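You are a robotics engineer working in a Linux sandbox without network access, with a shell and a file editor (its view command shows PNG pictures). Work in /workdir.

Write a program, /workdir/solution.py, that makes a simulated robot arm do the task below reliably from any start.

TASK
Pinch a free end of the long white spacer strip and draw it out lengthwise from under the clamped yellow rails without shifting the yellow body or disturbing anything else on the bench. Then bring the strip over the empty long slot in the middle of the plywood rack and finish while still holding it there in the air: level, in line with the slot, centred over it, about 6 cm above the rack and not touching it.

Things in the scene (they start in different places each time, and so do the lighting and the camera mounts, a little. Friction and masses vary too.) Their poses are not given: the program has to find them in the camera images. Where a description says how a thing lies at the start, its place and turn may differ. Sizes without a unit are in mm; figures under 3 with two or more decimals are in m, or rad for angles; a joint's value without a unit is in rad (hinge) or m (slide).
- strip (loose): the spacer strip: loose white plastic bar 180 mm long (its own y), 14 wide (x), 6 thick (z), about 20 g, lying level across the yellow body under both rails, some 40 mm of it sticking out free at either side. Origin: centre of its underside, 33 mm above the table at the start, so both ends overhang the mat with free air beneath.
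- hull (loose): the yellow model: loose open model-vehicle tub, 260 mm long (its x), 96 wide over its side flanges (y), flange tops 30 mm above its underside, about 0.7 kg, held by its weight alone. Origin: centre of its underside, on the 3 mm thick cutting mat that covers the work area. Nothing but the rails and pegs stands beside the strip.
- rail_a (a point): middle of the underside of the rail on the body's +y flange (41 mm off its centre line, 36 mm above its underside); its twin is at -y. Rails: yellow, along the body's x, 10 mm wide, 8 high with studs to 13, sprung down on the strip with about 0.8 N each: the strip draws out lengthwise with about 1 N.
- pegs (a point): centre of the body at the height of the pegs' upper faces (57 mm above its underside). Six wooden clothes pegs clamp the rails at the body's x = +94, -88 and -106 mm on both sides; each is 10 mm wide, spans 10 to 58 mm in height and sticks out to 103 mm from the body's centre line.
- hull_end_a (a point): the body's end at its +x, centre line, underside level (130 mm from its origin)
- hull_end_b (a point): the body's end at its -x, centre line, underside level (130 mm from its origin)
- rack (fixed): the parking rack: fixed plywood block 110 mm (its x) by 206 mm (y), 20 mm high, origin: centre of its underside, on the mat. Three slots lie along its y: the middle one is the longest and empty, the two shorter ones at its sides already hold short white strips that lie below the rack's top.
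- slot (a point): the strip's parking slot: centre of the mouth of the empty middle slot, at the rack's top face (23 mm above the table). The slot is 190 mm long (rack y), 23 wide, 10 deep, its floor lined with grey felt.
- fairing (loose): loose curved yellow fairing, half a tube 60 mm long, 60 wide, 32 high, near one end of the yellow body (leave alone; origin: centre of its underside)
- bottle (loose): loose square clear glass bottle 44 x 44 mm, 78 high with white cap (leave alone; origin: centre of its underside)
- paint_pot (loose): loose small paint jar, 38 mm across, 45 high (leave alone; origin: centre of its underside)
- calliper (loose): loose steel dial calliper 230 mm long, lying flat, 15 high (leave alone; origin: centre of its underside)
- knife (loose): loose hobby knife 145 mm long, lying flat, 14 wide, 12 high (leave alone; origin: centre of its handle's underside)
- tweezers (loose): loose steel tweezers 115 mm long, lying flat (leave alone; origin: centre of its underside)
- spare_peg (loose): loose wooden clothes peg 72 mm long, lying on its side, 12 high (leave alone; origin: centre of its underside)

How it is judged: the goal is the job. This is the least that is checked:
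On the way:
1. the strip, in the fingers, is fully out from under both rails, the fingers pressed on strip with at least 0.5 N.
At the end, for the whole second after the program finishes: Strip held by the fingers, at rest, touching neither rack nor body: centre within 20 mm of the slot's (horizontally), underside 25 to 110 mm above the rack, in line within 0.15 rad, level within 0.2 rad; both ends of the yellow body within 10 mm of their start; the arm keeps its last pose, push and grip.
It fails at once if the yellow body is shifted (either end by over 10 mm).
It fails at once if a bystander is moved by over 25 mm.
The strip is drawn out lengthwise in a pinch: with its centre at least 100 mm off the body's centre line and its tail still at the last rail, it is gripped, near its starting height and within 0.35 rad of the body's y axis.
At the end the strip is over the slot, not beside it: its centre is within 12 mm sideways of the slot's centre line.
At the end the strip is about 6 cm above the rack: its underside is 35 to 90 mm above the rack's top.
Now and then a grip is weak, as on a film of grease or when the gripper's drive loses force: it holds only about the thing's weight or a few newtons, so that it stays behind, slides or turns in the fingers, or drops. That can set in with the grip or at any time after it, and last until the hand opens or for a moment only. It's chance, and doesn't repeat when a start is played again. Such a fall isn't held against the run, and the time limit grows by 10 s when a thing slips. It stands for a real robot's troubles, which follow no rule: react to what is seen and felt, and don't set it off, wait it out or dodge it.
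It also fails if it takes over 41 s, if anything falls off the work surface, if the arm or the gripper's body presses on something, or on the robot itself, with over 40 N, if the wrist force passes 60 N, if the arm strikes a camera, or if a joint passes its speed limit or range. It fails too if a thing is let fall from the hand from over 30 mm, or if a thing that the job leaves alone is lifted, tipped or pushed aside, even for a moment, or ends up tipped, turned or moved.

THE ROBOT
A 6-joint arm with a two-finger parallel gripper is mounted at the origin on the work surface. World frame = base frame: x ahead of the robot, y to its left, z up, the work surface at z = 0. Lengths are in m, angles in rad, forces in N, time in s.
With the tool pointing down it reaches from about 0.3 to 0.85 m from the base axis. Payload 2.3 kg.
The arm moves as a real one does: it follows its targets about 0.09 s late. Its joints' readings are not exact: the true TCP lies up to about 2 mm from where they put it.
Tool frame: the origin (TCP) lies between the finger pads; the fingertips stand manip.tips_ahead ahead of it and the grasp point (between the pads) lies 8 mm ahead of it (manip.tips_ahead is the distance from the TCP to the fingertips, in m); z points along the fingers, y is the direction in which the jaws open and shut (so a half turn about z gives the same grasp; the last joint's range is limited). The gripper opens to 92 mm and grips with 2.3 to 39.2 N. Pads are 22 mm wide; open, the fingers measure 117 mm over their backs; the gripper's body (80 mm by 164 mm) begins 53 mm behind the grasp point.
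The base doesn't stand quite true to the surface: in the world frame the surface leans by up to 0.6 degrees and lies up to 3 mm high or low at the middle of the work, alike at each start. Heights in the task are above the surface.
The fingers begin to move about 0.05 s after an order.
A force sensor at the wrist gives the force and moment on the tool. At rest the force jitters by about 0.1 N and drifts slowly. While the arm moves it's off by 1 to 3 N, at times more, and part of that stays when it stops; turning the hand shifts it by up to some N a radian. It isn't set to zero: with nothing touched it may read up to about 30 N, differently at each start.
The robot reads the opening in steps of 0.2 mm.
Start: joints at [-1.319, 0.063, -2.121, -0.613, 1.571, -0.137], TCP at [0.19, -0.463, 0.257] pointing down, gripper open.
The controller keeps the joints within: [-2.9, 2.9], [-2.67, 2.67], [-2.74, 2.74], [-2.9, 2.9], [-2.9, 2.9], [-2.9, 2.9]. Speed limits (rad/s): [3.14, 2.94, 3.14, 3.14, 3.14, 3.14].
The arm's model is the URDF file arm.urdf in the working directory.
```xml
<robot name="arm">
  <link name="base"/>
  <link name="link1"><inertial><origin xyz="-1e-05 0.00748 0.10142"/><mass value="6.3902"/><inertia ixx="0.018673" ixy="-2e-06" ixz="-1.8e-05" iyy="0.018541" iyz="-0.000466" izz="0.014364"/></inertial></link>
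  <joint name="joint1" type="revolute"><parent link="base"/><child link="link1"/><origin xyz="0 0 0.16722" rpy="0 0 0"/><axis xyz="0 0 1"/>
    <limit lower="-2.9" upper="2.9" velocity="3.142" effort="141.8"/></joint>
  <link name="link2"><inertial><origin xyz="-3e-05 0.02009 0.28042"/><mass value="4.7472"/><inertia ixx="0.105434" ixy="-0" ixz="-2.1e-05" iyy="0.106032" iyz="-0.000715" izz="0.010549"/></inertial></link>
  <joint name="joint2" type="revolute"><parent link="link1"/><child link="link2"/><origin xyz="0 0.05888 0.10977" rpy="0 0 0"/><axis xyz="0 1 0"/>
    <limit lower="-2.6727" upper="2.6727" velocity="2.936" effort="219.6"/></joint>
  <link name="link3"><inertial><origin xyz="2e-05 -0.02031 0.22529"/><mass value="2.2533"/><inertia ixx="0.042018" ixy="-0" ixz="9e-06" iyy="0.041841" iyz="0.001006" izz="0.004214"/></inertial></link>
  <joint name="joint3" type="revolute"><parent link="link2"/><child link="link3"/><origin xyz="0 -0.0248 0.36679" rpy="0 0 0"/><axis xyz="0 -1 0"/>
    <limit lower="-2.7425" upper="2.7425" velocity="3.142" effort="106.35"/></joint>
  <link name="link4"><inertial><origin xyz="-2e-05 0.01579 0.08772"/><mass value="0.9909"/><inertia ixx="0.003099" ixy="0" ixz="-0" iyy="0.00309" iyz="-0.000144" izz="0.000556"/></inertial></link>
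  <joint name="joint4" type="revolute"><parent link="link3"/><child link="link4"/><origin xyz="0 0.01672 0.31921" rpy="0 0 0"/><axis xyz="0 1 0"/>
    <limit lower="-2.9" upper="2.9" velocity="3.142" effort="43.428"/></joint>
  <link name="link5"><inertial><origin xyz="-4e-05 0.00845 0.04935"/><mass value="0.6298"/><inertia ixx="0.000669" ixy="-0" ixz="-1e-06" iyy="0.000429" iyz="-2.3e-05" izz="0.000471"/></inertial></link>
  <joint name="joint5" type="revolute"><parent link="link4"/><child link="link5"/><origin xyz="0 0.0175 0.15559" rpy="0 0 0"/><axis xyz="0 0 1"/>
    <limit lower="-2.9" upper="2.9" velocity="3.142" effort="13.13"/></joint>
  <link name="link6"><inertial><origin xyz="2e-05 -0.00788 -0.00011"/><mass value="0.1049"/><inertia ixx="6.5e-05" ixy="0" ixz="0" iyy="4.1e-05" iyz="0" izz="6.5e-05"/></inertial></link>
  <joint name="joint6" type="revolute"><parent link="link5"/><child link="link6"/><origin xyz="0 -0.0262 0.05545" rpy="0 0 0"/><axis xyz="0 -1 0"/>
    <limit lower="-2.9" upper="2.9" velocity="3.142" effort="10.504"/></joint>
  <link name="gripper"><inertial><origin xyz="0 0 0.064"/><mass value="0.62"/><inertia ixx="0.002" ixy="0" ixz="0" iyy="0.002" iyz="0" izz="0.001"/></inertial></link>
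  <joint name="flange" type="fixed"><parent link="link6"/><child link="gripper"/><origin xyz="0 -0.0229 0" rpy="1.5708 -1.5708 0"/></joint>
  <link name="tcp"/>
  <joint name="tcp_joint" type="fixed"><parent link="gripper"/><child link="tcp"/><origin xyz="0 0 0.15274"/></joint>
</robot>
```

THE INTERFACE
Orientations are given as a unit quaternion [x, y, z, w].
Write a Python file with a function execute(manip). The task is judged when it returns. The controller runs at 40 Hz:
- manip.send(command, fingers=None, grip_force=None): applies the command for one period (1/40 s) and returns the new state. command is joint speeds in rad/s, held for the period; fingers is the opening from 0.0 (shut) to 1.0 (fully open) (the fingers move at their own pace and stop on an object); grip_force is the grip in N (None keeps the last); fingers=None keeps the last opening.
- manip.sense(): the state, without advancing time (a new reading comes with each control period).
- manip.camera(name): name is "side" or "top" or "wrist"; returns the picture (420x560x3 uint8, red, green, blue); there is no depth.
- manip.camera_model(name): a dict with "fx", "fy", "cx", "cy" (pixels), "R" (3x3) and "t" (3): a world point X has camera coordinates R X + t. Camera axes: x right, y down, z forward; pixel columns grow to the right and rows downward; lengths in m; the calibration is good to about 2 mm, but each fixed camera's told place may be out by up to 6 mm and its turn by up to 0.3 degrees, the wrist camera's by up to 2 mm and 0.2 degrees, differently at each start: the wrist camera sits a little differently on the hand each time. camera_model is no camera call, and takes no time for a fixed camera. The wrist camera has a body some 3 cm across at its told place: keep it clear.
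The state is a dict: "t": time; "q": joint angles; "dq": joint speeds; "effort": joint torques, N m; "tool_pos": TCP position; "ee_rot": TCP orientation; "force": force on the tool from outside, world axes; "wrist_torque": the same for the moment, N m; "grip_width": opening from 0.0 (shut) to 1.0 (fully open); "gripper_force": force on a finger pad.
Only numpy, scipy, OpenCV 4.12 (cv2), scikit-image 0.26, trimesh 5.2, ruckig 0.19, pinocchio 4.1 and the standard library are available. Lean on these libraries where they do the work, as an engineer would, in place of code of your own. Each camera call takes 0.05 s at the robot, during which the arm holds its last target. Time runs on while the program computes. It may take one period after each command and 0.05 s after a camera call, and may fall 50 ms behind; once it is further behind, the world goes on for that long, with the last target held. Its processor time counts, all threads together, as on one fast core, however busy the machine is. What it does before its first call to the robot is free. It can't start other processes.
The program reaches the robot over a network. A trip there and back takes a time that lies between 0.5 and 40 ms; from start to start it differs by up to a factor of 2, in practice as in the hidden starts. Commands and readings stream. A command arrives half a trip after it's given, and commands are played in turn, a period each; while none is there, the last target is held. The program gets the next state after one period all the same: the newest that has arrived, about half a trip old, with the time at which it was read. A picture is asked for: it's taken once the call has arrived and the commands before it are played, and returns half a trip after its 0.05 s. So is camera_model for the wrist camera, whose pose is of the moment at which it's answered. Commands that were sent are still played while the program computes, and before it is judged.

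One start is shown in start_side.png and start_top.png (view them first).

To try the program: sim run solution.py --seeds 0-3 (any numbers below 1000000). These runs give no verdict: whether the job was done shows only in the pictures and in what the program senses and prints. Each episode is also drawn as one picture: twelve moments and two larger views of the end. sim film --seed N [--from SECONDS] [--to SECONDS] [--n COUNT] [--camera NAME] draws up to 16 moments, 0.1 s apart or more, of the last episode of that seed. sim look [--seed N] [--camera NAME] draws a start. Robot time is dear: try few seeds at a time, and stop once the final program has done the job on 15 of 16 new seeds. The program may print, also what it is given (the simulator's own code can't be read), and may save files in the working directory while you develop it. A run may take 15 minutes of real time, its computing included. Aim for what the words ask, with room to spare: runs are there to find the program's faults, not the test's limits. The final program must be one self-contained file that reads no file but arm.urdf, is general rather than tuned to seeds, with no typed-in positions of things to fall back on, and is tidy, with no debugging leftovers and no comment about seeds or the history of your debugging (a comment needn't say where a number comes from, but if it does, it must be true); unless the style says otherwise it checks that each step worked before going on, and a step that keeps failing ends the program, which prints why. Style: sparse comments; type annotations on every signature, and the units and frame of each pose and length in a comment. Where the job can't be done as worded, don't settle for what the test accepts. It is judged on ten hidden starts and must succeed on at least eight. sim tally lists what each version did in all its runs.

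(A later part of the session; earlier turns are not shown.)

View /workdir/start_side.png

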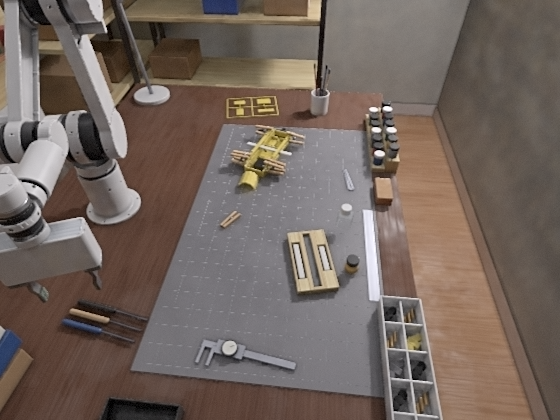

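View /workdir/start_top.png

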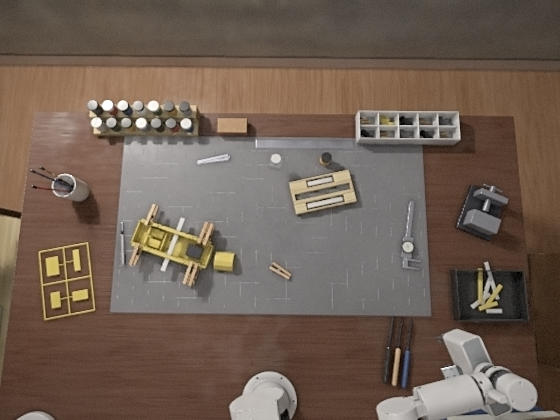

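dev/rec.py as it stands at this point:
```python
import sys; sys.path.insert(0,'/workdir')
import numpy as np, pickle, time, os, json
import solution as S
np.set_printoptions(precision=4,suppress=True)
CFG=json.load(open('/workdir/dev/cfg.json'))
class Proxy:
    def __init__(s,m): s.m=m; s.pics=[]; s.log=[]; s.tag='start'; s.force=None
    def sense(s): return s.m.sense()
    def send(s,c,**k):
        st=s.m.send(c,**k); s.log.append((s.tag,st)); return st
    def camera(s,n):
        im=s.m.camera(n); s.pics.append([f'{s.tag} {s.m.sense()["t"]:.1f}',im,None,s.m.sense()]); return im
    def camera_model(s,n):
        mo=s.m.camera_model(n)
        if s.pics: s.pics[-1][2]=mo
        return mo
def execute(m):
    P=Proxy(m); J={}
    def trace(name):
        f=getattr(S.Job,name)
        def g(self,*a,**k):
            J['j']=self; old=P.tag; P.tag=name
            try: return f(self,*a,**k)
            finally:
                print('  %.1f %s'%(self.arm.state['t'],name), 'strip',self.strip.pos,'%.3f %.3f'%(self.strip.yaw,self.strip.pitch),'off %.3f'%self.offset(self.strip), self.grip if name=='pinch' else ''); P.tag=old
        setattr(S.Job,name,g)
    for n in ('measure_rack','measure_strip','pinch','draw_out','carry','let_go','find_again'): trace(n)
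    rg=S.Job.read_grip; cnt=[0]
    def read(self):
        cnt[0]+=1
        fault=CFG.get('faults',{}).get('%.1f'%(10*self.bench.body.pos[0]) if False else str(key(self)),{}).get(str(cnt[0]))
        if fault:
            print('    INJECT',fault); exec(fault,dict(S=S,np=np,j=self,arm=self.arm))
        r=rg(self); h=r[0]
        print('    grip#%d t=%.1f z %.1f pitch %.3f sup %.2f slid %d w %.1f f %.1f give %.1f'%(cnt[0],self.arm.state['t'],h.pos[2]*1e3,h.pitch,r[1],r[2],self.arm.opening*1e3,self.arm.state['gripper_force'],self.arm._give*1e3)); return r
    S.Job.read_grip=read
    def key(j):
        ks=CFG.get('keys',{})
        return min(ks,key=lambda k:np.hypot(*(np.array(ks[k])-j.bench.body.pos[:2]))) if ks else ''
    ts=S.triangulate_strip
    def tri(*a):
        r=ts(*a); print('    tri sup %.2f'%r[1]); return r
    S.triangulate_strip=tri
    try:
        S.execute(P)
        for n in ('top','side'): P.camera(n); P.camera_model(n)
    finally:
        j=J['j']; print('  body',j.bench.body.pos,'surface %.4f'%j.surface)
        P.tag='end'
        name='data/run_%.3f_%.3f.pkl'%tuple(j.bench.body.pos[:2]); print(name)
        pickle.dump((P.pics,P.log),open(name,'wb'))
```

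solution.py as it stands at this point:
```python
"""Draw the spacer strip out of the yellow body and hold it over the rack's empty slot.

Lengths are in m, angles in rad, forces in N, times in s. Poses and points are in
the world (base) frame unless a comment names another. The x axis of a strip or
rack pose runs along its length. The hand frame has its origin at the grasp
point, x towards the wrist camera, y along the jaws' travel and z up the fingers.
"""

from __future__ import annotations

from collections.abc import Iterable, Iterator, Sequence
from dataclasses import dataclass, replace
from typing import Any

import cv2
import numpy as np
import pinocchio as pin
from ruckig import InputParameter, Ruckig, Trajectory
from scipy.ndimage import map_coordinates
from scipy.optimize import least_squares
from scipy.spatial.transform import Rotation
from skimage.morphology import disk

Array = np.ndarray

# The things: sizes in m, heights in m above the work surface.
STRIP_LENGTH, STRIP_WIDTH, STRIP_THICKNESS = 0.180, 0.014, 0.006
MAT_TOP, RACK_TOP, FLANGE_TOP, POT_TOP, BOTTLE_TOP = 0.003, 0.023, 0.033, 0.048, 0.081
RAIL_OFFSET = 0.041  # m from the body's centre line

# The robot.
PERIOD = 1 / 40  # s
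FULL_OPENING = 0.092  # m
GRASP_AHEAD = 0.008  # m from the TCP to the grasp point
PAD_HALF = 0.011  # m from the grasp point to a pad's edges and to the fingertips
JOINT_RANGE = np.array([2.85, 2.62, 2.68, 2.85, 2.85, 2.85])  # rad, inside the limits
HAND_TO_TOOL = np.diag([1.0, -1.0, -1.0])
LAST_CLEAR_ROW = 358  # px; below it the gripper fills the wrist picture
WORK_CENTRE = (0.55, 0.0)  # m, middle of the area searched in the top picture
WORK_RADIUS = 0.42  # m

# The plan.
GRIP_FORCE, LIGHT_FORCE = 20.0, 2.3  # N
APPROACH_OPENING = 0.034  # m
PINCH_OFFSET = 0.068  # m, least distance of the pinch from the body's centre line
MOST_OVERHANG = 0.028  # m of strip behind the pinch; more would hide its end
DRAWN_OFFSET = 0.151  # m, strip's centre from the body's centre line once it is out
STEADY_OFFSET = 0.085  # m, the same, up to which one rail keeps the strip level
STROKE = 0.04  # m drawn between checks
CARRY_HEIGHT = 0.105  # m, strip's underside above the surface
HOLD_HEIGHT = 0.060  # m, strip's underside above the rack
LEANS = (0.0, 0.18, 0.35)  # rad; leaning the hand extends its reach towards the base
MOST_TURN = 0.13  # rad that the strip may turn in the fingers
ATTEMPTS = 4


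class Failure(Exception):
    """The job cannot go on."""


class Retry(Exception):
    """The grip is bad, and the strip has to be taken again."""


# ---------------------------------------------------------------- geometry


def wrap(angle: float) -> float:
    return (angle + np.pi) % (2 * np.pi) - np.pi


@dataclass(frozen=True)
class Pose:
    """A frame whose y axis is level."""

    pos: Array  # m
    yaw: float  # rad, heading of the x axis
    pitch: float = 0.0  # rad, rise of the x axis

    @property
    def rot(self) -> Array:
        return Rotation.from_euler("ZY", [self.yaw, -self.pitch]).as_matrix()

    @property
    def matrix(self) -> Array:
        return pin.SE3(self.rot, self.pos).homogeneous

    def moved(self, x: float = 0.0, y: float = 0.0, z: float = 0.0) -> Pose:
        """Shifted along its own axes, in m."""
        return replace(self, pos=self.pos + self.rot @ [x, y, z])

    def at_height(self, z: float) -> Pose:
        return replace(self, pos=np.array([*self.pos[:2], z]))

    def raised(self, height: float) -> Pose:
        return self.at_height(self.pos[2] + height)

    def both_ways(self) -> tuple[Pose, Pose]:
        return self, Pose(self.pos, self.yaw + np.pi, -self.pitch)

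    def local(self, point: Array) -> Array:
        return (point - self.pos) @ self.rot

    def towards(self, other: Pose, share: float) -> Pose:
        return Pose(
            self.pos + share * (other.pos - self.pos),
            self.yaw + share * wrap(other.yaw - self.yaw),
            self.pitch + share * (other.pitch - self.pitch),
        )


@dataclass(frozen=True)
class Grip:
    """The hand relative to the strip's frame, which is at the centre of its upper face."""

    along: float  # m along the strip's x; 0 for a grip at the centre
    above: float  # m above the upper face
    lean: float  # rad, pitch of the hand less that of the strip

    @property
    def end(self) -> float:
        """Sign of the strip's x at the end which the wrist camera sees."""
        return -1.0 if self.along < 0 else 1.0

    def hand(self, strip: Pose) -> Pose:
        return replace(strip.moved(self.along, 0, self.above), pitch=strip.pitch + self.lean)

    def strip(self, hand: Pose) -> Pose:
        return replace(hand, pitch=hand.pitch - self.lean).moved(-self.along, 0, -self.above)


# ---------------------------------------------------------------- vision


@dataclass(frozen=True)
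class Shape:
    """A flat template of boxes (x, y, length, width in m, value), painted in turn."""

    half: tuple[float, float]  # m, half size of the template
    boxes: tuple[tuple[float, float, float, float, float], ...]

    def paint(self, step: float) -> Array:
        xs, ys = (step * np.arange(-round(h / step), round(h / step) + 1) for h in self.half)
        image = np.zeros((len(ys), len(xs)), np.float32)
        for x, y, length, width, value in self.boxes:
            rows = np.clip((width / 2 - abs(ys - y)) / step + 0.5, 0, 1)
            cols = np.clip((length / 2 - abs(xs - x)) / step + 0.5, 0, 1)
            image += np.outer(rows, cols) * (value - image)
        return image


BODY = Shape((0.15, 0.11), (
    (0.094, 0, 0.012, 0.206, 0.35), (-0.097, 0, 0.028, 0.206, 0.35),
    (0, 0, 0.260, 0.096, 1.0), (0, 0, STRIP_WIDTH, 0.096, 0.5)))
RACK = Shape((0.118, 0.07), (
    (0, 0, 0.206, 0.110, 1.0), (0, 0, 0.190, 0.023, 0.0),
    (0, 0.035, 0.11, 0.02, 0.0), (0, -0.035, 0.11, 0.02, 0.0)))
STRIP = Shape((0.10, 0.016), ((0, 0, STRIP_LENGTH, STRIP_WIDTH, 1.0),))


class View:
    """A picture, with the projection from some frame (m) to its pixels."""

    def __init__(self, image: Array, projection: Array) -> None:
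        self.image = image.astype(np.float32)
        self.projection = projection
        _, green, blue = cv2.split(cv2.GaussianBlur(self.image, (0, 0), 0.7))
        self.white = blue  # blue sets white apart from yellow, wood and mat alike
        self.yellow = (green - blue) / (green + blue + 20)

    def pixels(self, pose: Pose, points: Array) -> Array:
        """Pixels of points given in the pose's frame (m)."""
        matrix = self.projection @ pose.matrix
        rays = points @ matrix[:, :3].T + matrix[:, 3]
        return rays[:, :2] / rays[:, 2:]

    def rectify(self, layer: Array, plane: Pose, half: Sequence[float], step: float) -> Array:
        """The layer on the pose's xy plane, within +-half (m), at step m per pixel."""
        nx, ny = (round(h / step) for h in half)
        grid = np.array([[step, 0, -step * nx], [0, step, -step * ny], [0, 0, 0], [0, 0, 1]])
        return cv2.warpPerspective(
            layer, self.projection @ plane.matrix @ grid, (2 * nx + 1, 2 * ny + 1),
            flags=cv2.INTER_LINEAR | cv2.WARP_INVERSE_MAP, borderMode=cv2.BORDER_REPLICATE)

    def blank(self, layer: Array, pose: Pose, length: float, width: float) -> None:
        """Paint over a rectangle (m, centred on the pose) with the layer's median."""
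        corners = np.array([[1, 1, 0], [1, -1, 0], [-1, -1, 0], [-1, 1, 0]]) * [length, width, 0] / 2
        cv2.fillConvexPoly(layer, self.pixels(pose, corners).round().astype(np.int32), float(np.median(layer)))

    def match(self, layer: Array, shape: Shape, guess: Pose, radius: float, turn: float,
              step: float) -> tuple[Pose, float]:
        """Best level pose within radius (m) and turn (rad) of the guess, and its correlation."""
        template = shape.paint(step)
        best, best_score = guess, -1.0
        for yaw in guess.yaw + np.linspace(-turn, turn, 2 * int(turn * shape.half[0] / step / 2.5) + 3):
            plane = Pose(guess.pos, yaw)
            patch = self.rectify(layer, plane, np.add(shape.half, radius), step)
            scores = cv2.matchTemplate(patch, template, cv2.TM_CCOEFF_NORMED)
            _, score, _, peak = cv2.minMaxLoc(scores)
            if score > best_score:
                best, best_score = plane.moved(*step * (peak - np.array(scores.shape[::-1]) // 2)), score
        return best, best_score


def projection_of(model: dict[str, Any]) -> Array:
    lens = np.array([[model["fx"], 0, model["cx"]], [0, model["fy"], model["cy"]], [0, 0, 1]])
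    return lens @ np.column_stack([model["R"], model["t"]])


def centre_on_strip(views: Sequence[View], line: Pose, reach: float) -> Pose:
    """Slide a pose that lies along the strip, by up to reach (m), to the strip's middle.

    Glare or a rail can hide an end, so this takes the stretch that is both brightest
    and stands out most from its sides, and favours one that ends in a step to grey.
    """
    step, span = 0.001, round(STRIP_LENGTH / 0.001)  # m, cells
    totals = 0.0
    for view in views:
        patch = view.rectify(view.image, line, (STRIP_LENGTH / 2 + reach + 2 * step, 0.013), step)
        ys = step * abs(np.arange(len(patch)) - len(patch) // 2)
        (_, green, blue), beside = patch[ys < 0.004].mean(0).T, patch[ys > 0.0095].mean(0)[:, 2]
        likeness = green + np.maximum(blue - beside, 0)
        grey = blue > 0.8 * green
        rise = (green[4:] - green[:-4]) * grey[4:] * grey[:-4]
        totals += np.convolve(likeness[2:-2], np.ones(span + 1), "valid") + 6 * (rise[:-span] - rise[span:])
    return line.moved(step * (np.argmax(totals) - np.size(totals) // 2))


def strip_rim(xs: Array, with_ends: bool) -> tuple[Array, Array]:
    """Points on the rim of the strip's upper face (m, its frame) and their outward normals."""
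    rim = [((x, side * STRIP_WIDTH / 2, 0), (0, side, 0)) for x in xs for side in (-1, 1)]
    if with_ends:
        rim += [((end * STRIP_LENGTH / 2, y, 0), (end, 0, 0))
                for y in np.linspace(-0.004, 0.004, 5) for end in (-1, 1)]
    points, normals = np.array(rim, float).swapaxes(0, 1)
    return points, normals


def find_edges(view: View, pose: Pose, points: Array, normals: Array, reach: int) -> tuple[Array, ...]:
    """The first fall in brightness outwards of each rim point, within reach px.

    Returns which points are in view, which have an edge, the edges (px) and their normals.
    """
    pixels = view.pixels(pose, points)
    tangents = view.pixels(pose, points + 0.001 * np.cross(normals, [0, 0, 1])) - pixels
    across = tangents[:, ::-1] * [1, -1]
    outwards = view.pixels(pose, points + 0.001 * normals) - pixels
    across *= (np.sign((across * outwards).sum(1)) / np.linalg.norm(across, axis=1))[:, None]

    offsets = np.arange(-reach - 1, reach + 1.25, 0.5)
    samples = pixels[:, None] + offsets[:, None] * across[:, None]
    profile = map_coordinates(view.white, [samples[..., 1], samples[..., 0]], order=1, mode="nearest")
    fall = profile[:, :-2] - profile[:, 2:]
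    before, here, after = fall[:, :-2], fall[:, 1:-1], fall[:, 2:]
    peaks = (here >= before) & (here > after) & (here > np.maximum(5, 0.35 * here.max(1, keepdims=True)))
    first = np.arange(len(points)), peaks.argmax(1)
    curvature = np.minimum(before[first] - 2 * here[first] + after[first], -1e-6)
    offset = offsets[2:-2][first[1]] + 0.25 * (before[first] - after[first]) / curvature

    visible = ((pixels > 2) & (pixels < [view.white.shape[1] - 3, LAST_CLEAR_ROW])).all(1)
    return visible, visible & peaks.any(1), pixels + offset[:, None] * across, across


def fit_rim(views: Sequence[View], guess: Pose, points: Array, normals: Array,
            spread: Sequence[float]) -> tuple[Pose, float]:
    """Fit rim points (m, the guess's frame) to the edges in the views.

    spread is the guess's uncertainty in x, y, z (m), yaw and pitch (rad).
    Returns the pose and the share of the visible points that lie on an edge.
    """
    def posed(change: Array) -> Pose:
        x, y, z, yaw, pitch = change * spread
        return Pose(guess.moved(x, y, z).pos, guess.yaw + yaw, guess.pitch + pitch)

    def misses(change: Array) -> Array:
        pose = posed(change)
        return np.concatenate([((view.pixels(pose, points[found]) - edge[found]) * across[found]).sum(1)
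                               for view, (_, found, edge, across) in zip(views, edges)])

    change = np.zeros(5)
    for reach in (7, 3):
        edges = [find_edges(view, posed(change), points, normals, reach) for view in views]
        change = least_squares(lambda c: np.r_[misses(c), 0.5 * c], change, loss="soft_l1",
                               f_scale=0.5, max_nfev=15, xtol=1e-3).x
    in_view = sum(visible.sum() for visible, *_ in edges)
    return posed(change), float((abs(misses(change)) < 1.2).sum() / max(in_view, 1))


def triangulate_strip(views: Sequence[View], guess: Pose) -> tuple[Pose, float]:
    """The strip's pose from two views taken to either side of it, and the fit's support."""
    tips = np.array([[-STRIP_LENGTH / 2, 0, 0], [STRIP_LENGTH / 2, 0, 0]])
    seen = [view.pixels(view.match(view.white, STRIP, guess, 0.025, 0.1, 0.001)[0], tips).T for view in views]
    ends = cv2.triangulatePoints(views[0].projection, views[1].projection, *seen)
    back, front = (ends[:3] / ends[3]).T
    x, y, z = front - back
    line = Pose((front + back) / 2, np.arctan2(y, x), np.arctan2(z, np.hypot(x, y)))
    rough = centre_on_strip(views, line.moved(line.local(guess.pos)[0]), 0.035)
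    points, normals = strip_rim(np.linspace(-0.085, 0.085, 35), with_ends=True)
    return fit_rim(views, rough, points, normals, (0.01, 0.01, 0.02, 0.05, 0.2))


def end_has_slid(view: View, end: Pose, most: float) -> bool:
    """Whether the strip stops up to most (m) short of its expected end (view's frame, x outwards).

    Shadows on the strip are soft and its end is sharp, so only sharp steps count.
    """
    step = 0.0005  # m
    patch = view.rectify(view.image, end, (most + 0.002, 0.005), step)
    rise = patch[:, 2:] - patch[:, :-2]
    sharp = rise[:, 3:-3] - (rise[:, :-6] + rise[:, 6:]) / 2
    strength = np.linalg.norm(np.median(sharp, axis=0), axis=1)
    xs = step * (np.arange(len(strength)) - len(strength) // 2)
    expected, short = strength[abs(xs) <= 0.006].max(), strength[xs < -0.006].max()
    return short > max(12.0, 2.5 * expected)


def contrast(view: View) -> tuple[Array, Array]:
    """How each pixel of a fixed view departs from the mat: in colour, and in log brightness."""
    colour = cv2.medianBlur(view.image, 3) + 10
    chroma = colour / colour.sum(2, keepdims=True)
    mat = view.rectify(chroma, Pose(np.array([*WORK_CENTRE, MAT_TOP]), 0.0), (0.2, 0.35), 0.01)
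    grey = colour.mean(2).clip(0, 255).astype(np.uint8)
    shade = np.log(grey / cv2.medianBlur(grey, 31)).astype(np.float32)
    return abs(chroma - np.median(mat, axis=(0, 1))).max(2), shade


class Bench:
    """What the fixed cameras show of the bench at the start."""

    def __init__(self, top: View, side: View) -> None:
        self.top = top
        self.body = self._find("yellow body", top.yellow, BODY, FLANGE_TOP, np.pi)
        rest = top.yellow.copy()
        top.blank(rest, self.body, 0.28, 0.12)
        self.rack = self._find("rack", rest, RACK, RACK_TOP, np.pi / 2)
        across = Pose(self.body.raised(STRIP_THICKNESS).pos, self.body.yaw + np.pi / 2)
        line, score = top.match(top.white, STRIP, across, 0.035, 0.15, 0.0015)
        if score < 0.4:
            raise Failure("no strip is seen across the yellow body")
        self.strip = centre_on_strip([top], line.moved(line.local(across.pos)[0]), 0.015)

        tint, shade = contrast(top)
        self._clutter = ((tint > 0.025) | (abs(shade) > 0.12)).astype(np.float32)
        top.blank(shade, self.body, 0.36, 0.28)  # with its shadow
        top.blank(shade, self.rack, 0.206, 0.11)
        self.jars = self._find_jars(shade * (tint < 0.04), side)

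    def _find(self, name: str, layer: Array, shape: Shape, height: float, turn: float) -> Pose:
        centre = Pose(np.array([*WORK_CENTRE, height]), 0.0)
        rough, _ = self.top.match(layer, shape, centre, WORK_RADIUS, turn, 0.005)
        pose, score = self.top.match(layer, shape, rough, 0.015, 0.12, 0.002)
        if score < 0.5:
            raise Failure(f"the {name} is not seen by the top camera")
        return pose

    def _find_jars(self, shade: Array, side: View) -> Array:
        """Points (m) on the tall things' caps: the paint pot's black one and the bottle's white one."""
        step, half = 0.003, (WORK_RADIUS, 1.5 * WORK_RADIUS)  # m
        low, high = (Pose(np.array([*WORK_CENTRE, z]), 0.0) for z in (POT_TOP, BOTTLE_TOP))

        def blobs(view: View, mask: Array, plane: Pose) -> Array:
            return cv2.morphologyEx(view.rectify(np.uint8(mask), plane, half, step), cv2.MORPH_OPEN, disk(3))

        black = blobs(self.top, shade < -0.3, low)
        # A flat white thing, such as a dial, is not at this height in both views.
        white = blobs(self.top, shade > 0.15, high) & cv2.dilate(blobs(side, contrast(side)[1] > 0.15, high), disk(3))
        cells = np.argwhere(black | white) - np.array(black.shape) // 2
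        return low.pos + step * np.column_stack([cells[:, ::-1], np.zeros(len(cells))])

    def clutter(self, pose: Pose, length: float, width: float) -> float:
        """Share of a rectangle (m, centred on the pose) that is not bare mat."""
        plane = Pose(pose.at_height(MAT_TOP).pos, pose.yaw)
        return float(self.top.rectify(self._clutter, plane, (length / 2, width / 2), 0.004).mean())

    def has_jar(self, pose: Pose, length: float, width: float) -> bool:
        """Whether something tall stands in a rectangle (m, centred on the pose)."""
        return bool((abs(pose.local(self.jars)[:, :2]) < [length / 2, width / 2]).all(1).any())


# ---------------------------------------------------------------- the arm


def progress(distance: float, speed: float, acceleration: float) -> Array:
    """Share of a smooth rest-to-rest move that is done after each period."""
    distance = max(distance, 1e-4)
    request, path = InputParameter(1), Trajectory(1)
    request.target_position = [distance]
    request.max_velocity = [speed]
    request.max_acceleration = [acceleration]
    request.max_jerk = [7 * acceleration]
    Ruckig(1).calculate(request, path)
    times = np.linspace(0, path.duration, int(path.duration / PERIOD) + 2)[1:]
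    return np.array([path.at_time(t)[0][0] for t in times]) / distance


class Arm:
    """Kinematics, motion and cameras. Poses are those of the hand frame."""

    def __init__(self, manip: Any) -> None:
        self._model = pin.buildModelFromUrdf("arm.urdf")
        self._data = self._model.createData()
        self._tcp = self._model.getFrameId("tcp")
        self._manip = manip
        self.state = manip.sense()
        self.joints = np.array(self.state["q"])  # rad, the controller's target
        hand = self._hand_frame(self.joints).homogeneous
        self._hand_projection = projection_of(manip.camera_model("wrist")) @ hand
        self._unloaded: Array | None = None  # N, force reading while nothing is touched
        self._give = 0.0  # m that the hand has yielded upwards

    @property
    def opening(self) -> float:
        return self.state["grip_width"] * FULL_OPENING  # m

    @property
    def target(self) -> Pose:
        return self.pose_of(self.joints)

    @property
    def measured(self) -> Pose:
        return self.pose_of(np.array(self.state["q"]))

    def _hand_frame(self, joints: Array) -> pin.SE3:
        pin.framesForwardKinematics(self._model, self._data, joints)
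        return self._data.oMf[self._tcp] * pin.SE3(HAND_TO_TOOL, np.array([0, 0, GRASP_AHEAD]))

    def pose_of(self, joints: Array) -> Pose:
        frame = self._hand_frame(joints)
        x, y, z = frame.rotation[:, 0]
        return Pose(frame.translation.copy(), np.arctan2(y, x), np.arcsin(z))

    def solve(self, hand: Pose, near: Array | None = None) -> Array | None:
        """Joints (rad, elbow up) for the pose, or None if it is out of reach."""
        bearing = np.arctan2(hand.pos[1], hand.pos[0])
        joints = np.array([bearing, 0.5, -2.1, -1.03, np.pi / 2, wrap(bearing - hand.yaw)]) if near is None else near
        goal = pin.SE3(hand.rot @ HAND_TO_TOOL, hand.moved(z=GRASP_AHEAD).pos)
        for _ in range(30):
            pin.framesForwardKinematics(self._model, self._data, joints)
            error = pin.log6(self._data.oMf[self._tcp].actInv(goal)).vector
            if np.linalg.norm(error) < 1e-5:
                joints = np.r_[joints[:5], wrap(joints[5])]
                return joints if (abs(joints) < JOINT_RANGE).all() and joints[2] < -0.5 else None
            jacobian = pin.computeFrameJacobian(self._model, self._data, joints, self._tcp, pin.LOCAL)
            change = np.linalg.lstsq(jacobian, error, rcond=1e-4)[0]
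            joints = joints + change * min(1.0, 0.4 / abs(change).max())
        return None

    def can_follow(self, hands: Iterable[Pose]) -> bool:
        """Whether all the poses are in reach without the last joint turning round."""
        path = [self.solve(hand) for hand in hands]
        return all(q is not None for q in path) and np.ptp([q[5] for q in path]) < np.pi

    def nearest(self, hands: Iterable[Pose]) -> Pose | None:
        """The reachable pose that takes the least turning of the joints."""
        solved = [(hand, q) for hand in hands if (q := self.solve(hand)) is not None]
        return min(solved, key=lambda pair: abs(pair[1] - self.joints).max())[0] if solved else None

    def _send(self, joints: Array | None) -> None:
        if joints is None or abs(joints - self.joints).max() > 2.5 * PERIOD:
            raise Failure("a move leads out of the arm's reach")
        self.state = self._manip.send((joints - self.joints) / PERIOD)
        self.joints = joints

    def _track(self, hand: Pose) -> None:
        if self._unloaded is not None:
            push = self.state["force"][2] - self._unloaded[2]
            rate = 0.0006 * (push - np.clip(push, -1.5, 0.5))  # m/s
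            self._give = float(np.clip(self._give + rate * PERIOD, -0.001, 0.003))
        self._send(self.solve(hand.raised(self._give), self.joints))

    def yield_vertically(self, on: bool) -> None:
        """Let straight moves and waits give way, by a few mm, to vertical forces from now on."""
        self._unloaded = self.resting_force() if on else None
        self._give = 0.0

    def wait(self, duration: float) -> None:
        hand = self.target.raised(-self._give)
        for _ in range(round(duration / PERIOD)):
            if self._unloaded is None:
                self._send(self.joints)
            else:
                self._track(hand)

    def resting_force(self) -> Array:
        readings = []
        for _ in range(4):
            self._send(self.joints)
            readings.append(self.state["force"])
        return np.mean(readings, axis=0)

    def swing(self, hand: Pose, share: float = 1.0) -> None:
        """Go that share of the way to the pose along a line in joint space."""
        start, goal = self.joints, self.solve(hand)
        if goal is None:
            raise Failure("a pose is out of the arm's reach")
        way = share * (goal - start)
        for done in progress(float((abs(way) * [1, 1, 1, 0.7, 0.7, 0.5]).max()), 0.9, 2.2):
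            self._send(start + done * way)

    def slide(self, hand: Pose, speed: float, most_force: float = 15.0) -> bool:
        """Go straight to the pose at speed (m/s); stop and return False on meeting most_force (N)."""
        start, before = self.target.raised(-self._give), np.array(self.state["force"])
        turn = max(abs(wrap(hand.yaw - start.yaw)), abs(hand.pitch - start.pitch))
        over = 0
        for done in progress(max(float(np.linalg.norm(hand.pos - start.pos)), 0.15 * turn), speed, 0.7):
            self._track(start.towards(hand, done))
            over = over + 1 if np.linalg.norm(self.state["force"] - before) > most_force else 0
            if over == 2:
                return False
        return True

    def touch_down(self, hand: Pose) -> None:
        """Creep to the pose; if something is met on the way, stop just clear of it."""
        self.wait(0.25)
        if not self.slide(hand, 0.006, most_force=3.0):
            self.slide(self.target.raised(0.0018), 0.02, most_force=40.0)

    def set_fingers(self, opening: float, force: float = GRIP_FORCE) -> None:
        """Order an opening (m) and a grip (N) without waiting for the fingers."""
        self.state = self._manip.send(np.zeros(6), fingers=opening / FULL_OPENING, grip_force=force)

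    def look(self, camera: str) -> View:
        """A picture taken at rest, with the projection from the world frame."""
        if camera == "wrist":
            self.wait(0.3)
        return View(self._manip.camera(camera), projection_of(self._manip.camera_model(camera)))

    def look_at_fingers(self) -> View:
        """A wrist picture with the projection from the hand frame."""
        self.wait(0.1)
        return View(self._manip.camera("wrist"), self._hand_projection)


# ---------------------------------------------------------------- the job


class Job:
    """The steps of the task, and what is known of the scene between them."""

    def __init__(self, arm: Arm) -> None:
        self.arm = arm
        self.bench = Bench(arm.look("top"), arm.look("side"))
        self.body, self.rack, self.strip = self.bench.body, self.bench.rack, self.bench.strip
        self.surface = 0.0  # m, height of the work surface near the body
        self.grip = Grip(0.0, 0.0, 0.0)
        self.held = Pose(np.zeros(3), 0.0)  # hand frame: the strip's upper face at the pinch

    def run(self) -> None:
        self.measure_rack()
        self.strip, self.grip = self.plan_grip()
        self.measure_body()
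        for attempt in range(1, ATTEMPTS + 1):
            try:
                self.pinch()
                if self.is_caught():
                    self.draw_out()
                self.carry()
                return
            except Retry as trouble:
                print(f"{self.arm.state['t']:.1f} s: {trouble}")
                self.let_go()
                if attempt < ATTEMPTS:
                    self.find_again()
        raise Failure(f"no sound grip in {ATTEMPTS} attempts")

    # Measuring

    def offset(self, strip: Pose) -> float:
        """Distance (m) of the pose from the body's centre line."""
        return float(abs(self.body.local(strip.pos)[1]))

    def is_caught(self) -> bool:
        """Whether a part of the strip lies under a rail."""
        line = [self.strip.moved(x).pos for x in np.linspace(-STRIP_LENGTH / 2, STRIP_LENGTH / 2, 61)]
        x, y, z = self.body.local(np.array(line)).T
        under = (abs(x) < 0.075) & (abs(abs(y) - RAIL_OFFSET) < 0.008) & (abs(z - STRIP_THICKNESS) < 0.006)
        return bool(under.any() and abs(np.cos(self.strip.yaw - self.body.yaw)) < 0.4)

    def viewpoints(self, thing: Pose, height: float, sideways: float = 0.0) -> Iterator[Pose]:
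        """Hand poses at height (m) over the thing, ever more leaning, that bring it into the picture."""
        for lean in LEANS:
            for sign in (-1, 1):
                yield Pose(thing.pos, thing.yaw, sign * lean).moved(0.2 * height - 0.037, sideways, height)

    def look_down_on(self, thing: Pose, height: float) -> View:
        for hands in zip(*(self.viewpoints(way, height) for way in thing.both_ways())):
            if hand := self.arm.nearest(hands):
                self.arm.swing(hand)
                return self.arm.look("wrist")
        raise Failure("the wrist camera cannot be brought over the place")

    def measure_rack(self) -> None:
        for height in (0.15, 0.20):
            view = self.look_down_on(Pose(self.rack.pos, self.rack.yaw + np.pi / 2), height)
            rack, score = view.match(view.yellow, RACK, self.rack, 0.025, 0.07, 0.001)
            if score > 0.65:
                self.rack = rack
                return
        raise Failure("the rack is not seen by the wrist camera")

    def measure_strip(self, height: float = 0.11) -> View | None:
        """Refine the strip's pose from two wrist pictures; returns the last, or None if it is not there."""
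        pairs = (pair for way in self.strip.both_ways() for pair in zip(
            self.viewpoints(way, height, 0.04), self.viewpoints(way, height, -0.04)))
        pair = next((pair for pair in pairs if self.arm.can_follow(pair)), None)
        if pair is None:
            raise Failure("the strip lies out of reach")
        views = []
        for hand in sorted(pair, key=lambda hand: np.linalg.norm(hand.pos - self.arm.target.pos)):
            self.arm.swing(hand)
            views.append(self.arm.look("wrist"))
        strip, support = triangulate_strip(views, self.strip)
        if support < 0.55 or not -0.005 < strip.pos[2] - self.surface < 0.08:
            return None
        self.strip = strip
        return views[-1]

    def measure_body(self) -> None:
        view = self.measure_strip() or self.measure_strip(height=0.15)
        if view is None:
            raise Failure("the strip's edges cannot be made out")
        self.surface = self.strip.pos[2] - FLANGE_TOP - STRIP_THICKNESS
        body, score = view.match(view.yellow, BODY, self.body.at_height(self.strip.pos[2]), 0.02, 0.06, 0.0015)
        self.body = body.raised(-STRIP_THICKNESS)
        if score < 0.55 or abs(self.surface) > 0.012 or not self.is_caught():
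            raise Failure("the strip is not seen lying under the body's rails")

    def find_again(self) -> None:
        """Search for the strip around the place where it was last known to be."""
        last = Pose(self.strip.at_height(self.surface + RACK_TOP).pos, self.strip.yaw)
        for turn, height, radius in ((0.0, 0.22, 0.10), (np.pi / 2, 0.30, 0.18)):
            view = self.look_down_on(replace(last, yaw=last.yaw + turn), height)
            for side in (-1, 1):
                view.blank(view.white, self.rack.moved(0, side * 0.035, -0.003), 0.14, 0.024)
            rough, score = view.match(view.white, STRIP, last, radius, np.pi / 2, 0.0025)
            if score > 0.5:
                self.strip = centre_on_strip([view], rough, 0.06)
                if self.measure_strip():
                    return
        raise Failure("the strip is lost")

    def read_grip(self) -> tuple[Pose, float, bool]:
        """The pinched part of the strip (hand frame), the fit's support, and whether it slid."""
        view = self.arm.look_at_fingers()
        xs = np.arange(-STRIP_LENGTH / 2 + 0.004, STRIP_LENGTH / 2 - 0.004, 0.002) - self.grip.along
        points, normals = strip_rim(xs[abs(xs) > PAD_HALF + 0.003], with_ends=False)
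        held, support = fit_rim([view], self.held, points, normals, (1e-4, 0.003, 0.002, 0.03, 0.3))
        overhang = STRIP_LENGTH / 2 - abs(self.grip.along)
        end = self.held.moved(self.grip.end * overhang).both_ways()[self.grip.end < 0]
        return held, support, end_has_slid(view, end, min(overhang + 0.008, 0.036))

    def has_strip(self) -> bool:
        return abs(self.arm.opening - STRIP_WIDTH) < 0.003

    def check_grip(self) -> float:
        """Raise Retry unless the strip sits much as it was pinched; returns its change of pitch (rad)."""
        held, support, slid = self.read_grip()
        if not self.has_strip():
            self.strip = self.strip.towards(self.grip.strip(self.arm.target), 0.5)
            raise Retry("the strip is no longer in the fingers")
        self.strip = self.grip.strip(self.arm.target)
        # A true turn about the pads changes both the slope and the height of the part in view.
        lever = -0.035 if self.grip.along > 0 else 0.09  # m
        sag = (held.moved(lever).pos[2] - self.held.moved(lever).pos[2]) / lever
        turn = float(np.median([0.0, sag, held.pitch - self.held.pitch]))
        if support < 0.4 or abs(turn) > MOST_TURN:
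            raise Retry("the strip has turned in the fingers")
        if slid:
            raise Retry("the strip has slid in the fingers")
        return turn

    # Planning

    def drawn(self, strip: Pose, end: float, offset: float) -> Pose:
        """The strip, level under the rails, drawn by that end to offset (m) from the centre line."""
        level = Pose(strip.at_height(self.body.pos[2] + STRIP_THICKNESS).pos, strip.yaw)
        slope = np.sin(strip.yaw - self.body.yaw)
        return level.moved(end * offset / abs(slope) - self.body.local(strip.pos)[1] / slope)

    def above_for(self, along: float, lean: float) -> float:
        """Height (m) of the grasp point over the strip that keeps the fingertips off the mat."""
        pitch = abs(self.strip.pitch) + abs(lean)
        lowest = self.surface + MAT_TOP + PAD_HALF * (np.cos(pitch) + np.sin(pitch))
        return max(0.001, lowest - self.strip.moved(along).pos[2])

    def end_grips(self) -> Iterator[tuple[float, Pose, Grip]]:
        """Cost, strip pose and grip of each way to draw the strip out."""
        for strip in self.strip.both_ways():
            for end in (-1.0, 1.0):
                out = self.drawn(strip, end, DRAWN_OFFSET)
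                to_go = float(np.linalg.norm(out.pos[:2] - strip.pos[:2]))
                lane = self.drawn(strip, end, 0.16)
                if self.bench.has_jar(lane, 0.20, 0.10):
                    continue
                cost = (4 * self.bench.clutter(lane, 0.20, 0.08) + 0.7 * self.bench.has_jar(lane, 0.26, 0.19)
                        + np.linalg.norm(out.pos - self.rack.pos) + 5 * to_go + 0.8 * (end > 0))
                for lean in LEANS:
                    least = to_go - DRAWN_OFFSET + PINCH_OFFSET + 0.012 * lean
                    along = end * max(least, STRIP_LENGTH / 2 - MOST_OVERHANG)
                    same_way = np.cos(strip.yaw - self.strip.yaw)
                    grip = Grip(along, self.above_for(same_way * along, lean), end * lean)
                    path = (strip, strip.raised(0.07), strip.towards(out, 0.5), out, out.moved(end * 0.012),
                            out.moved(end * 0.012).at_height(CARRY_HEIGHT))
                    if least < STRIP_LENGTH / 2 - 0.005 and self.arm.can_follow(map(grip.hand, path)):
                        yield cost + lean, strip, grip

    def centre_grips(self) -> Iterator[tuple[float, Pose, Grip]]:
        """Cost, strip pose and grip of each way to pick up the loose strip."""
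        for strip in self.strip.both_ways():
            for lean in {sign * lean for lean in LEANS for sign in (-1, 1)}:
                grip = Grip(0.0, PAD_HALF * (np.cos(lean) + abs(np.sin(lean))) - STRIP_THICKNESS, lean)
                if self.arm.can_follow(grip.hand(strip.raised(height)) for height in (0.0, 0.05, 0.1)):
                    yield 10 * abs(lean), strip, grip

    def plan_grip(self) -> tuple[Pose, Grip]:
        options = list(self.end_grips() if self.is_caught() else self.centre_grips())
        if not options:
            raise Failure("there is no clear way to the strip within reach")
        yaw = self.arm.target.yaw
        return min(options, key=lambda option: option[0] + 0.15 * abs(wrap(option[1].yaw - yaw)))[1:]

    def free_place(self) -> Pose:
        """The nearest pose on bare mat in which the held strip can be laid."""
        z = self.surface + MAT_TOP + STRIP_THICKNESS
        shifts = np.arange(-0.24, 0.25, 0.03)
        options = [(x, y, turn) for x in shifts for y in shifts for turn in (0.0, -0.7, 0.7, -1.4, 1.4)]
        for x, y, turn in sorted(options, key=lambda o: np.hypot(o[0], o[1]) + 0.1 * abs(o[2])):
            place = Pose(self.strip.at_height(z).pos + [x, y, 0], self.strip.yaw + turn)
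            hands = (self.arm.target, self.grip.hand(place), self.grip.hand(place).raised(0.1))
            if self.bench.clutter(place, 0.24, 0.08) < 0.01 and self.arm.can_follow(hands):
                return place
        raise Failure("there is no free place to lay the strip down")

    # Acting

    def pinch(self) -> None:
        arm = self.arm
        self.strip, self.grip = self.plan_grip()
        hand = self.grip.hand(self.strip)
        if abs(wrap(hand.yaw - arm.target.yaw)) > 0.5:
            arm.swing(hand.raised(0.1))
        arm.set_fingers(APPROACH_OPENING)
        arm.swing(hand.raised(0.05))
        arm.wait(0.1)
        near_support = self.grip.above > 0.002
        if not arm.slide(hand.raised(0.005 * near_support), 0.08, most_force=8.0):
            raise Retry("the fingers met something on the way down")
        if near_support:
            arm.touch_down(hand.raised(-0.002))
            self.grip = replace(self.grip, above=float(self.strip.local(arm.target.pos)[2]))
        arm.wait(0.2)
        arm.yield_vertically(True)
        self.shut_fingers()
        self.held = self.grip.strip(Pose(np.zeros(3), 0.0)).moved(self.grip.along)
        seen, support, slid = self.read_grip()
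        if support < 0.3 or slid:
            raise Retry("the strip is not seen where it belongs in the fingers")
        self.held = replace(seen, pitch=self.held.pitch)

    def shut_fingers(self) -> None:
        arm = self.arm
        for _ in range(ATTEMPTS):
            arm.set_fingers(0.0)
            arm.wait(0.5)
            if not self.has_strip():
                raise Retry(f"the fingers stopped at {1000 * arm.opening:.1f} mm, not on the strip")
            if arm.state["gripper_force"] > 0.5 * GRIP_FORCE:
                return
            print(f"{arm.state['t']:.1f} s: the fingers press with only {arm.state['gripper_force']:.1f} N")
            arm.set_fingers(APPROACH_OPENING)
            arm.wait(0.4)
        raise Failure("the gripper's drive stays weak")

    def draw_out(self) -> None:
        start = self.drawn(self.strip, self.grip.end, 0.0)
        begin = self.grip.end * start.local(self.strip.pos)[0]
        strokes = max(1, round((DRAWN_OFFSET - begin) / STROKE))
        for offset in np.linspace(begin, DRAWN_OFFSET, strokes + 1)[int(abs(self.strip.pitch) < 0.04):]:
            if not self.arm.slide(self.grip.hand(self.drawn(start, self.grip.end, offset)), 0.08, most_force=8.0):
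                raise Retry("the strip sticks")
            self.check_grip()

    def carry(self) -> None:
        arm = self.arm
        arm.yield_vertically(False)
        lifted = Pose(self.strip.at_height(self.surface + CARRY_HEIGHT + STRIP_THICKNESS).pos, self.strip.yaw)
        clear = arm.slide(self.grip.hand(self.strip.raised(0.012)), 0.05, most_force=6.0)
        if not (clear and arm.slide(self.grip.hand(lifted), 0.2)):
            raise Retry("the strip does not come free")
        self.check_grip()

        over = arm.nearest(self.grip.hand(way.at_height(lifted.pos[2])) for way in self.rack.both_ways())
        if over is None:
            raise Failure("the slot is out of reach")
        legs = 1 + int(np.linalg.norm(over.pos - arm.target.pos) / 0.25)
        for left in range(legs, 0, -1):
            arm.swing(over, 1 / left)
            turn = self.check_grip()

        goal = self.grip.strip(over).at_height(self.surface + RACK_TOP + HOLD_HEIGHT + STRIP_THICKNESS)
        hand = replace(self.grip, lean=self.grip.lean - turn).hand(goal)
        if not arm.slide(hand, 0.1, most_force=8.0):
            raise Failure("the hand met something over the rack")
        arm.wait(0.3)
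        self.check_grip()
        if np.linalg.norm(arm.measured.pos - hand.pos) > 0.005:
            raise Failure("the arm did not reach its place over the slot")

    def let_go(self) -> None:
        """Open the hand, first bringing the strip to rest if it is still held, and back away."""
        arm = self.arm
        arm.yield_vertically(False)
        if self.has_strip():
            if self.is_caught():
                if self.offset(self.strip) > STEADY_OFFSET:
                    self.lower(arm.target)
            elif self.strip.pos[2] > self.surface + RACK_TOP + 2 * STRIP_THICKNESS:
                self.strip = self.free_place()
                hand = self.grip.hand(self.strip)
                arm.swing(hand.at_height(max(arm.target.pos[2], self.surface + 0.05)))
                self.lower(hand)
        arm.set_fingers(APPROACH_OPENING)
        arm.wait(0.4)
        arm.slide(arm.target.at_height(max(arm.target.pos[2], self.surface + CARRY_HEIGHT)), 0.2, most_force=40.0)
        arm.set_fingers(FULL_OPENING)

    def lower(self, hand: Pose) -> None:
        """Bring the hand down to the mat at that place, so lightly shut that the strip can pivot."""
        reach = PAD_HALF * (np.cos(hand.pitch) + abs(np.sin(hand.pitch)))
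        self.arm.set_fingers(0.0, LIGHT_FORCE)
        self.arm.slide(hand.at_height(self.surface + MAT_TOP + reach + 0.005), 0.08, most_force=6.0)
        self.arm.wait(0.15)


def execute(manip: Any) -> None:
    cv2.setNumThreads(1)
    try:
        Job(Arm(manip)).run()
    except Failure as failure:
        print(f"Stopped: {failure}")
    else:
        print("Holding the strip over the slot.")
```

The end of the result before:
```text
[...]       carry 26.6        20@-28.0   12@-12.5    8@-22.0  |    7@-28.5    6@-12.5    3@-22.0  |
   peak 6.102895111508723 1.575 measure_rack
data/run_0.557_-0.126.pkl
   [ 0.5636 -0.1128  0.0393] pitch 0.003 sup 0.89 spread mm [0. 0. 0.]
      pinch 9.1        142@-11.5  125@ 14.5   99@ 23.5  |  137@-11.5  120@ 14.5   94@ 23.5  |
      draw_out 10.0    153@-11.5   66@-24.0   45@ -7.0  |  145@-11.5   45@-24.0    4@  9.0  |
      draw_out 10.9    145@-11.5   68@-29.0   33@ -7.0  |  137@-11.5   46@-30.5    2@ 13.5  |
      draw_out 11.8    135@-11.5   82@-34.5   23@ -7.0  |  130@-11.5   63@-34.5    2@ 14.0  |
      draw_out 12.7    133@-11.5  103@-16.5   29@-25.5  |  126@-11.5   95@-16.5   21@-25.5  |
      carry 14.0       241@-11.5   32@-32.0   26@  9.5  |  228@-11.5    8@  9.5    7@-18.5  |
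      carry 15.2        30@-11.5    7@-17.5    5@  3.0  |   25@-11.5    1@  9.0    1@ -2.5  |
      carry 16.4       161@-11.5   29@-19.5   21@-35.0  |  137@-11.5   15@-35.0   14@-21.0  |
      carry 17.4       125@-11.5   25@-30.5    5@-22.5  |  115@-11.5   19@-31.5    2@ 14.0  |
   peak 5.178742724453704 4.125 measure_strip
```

```bash
cd /workdir; python3 - <<'E'
s=open('solution.py').read()
def rep(a,b):
    global s
    assert s.count(a)==1,(s.count(a),a); s=s.replace(a,b)
rep('''    Shadows on the strip are soft and its end is sharp, so only sharp steps count.''','''    Only sharp steps across most of the strip's width count, which leaves out shadows.''')
rep('''    strength = np.linalg.norm(np.median(sharp, axis=0), axis=1)
''','''    low, high = np.percentile(sharp, [25, 75], axis=0)
    strength = np.linalg.norm(np.clip(0, low, high), axis=1)
''')
rep("short > max(12.0, 2.5 * expected)","short > max(15.0, 2.5 * expected)")
rep('''                self.let_go()
                if attempt < ATTEMPTS:
                    self.find_again()
''','''                laid_down = self.has_strip()
                self.let_go()
                if attempt < ATTEMPTS and not (laid_down and self.measure_strip()):
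                    self.find_again()
''')
rep("0.9, 2.2)","1.0, 3.0)")
rep("self.surface + MAT_TOP + reach + 0.005","self.surface + MAT_TOP + reach + 0.007")
rep("self.slide(hand, 0.006, most_force=3.0)","self.slide(hand, 0.006, most_force=2.0)")
open('solution.py','w').write(s)
import json
slip=lambda d:f"arm.set_fingers(0.02); arm.wait(0.15); arm.slide(arm.target.moved(j.grip.end*{d}),0.1); arm.set_fingers(0.0); arm.wait(0.35)"
weak="arm.set_fingers(0.0,2.3); arm.wait(0.5)"
drop="arm.set_fingers(0.03); arm.wait(0.5); arm.set_fingers(0.0); arm.wait(0.4)"
json.dump({'keys':{'13':[.537,-.073],'15':[.556,.262],'53':[.557,-.126]},
 'faults':{'13':{'3':weak},'53':{'7':weak},'15':{'8':drop}}},open('dev/cfg.json','w'))
E
sim run dev/rec.py --seeds 13,53,15 | sed 's/np.float64//g'
```

```text
seed 13: ran (18.42 s, 0.38 s of it while the program computed)
  peaks (forces smoothed over 0.04 s; joint_speed as a share of its limit): {'wrist_N': 2.35, 'joint_speed': 0.63}
  printed:
      2.7 measure_rack strip [ 0.5281 -0.0566  0.039 ] 3.938 0.000 off 0.006 
        tri sup 0.89
      5.5 measure_strip strip [ 0.5235 -0.0603  0.04  ] 0.801 0.004 off 0.000 
        grip#1 t=8.3 z -3.4 pitch 0.010 sup 0.77 slid 0 w 13.8 f 19.9 give 0.0
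      8.3 pinch strip [ 0.5235 -0.0603  0.04  ] 0.801 0.004 off 0.003 Grip(along=-0.07145052650179917, above=0.001, lean=-0.0)
        grip#2 t=9.2 z -3.0 pitch 0.008 sup 0.90 slid 0 w 13.8 f 19.9 give 0.3
        INJECT arm.set_fingers(0.0,2.3); arm.wait(0.5)
        grip#3 t=10.7 z -3.4 pitch 0.015 sup 0.89 slid 0 w 14.0 f 2.3 give 0.4
        grip#4 t=11.6 z -3.6 pitch 0.013 sup 1.00 slid 0 w 14.0 f 2.3 give 0.5
        grip#5 t=12.5 z -3.4 pitch 0.005 sup 1.00 slid 0 w 14.0 f 2.3 give 0.4
      12.5 draw_out strip [ 0.416  -0.1713  0.0404] 0.801 0.000 off 0.151 
        grip#6 t=13.8 z -5.0 pitch 0.014 sup 1.00 slid 0 w 14.0 f 2.3 give 0.0
        grip#7 t=14.9 z -5.5 pitch 0.015 sup 1.00 slid 0 w 14.0 f 2.3 give 0.0
        grip#8 t=16.0 z -4.3 pitch -0.001 sup 1.00 slid 0 w 14.0 f 2.3 give 0.0
        grip#9 t=17.0 z -4.3 pitch 0.005 sup 1.00 slid 0 w 14.0 f 2.3 give 0.0
      17.0 carry strip [0.5547 0.2119 0.09  ] 1.234 0.001 off 0.229 
    Holding the strip over the slot.
      body [ 0.5375 -0.0727  0.033 ] surface 0.0010
    data/run_0.537_-0.073.pkl
seed 53: ran (18.33 s, 0.47 s of it while the program computed)
  peaks (forces smoothed over 0.04 s; joint_speed as a share of its limit): {'wrist_N': 1.44, 'joint_speed': 0.35}
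  printed:
      2.9 measure_rack strip [ 0.5631 -0.119   0.039 ] 3.036 0.000 off 0.005 
        tri sup 0.89
      5.4 measure_strip strip [ 0.5635 -0.1128  0.0393] -0.108 0.003 off 0.004 
        grip#1 t=8.3 z -1.0 pitch 0.341 sup 0.80 slid 0 w 13.8 f 20.0 give 0.0
      8.3 pinch strip [ 0.5635 -0.1128  0.0393] -0.108 0.003 off 0.003 Grip(along=-0.0753400889132154, above=0.001, lean=-0.35)
        grip#2 t=9.2 z -2.1 pitch 0.359 sup 0.88 slid 0 w 13.8 f 20.0 give -0.1
        grip#3 t=10.1 z -2.2 pitch 0.364 sup 0.90 slid 0 w 13.8 f 20.0 give -0.1
        grip#4 t=11.0 z -2.3 pitch 0.361 sup 1.00 slid 0 w 13.8 f 20.0 give -0.1
        grip#5 t=11.9 z -2.2 pitch 0.363 sup 1.00 slid 0 w 13.8 f 20.0 give -0.1
      11.9 draw_out strip [ 0.4103 -0.0961  0.0392] -0.108 -0.000 off 0.151 
        grip#6 t=13.3 z -1.8 pitch 0.352 sup 1.00 slid 0 w 13.8 f 20.0 give 0.0
        INJECT arm.set_fingers(0.0,2.3); arm.wait(0.5)
        grip#7 t=14.8 z -0.8 pitch 0.339 sup 1.00 slid 0 w 14.0 f 2.3 give 0.0
        grip#8 t=15.9 z -0.5 pitch 0.346 sup 1.00 slid 0 w 14.0 f 2.3 give 0.0
        grip#9 t=16.9 z -0.4 pitch 0.347 sup 1.00 slid 0 w 14.0 f 2.3 give 0.0
      16.9 carry strip [0.5274 0.3065 0.0893] 1.716 0.000 off 0.081 
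    Holding the strip over the slot.
      body [ 0.5573 -0.126   0.033 ] surface 0.0003
    data/run_0.557_-0.126.pkl
seed 15: stopped at 20.90 s: the force at the wrist passed 60 N (20.9 s, 0.44 s of it while the program computed)
  peaks (forces smoothed over 0.04 s; joint_speed as a share of its limit): {'wrist_N': 61.02, 'joint_speed': 0.32}
  printed:
      2.0 measure_rack strip [0.5436 0.2688 0.039 ] 4.186 0.000 off 0.000 
        tri sup 0.88
      4.6 measure_strip strip [0.5404 0.2662 0.0411] 1.047 -0.001 off 0.004 
        grip#1 t=7.3 z -2.9 pitch -0.014 sup 0.80 slid 0 w 13.8 f 20.0 give 0.0
      7.3 pinch strip [0.5404 0.2662 0.0411] 1.047 -0.001 off 0.002 Grip(along=-0.06560573918661733, above=0.001, lean=-0.0)
        grip#2 t=8.2 z -2.8 pitch -0.009 sup 0.89 slid 0 w 13.8 f 20.0 give 0.3
        grip#3 t=9.1 z -3.1 pitch -0.004 sup 0.89 slid 0 w 13.8 f 20.0 give 0.5
        grip#4 t=10.0 z -3.4 pitch -0.004 sup 0.99 slid 0 w 13.8 f 20.0 give 0.5
        grip#5 t=10.8 z -3.4 pitch -0.006 sup 0.99 slid 0 w 13.8 f 20.0 give 0.5
      10.8 draw_out strip [0.4661 0.1375 0.0416] 1.047 0.000 off 0.151 
        grip#6 t=12.2 z -3.8 pitch -0.013 sup 1.00 slid 0 w 13.8 f 20.0 give 0.0
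        grip#7 t=13.2 z -3.8 pitch -0.016 sup 0.99 slid 0 w 13.8 f 20.0 give 0.0
        INJECT arm.set_fingers(0.03); arm.wait(0.5); arm.set_fingers(0.0); arm.wait(0.4)
        grip#8 t=15.2 z -52.4 pitch 0.073 sup 0.70 slid 0 w 0.5 f 0.0 give 0.0
      15.2 carry strip [ 0.598  -0.0853  0.1131] 1.361 0.000 off 0.277 
    15.2 s: the strip is no longer in the fingers
      15.8 let_go strip [ 0.598  -0.0853  0.1131] 1.361 0.000 off 0.277 
        tri sup 1.00
      19.2 measure_strip strip [ 0.6195 -0.1768  0.0219] 1.435 -0.004 off 0.346 
      19.2 find_again strip [ 0.6195 -0.1768  0.0219] 1.435 -0.004 off 0.346 
      20.9 pinch strip [ 0.6195 -0.1768  0.0219] 1.435 -0.004 off 0.346 Grip(along=0.0, above=(0.004999999999999999), lean=-0.0)
    20.9 s: the fingers met something on the way down
      20.9 let_go strip [ 0.6195 -0.1768  0.0219] 1.435 -0.004 off 0.346 
      body [0.5553 0.2621 0.033 ] surface 0.0021
    data/run_0.555_0.262.pkl
seed 13 drawn, picture: /workdir/pics/film_13_13.png
seed 15 drawn, picture: /workdir/pics/film_13_15.png
seed 53 drawn, picture: /workdir/pics/film_13_53.png
3 run
```

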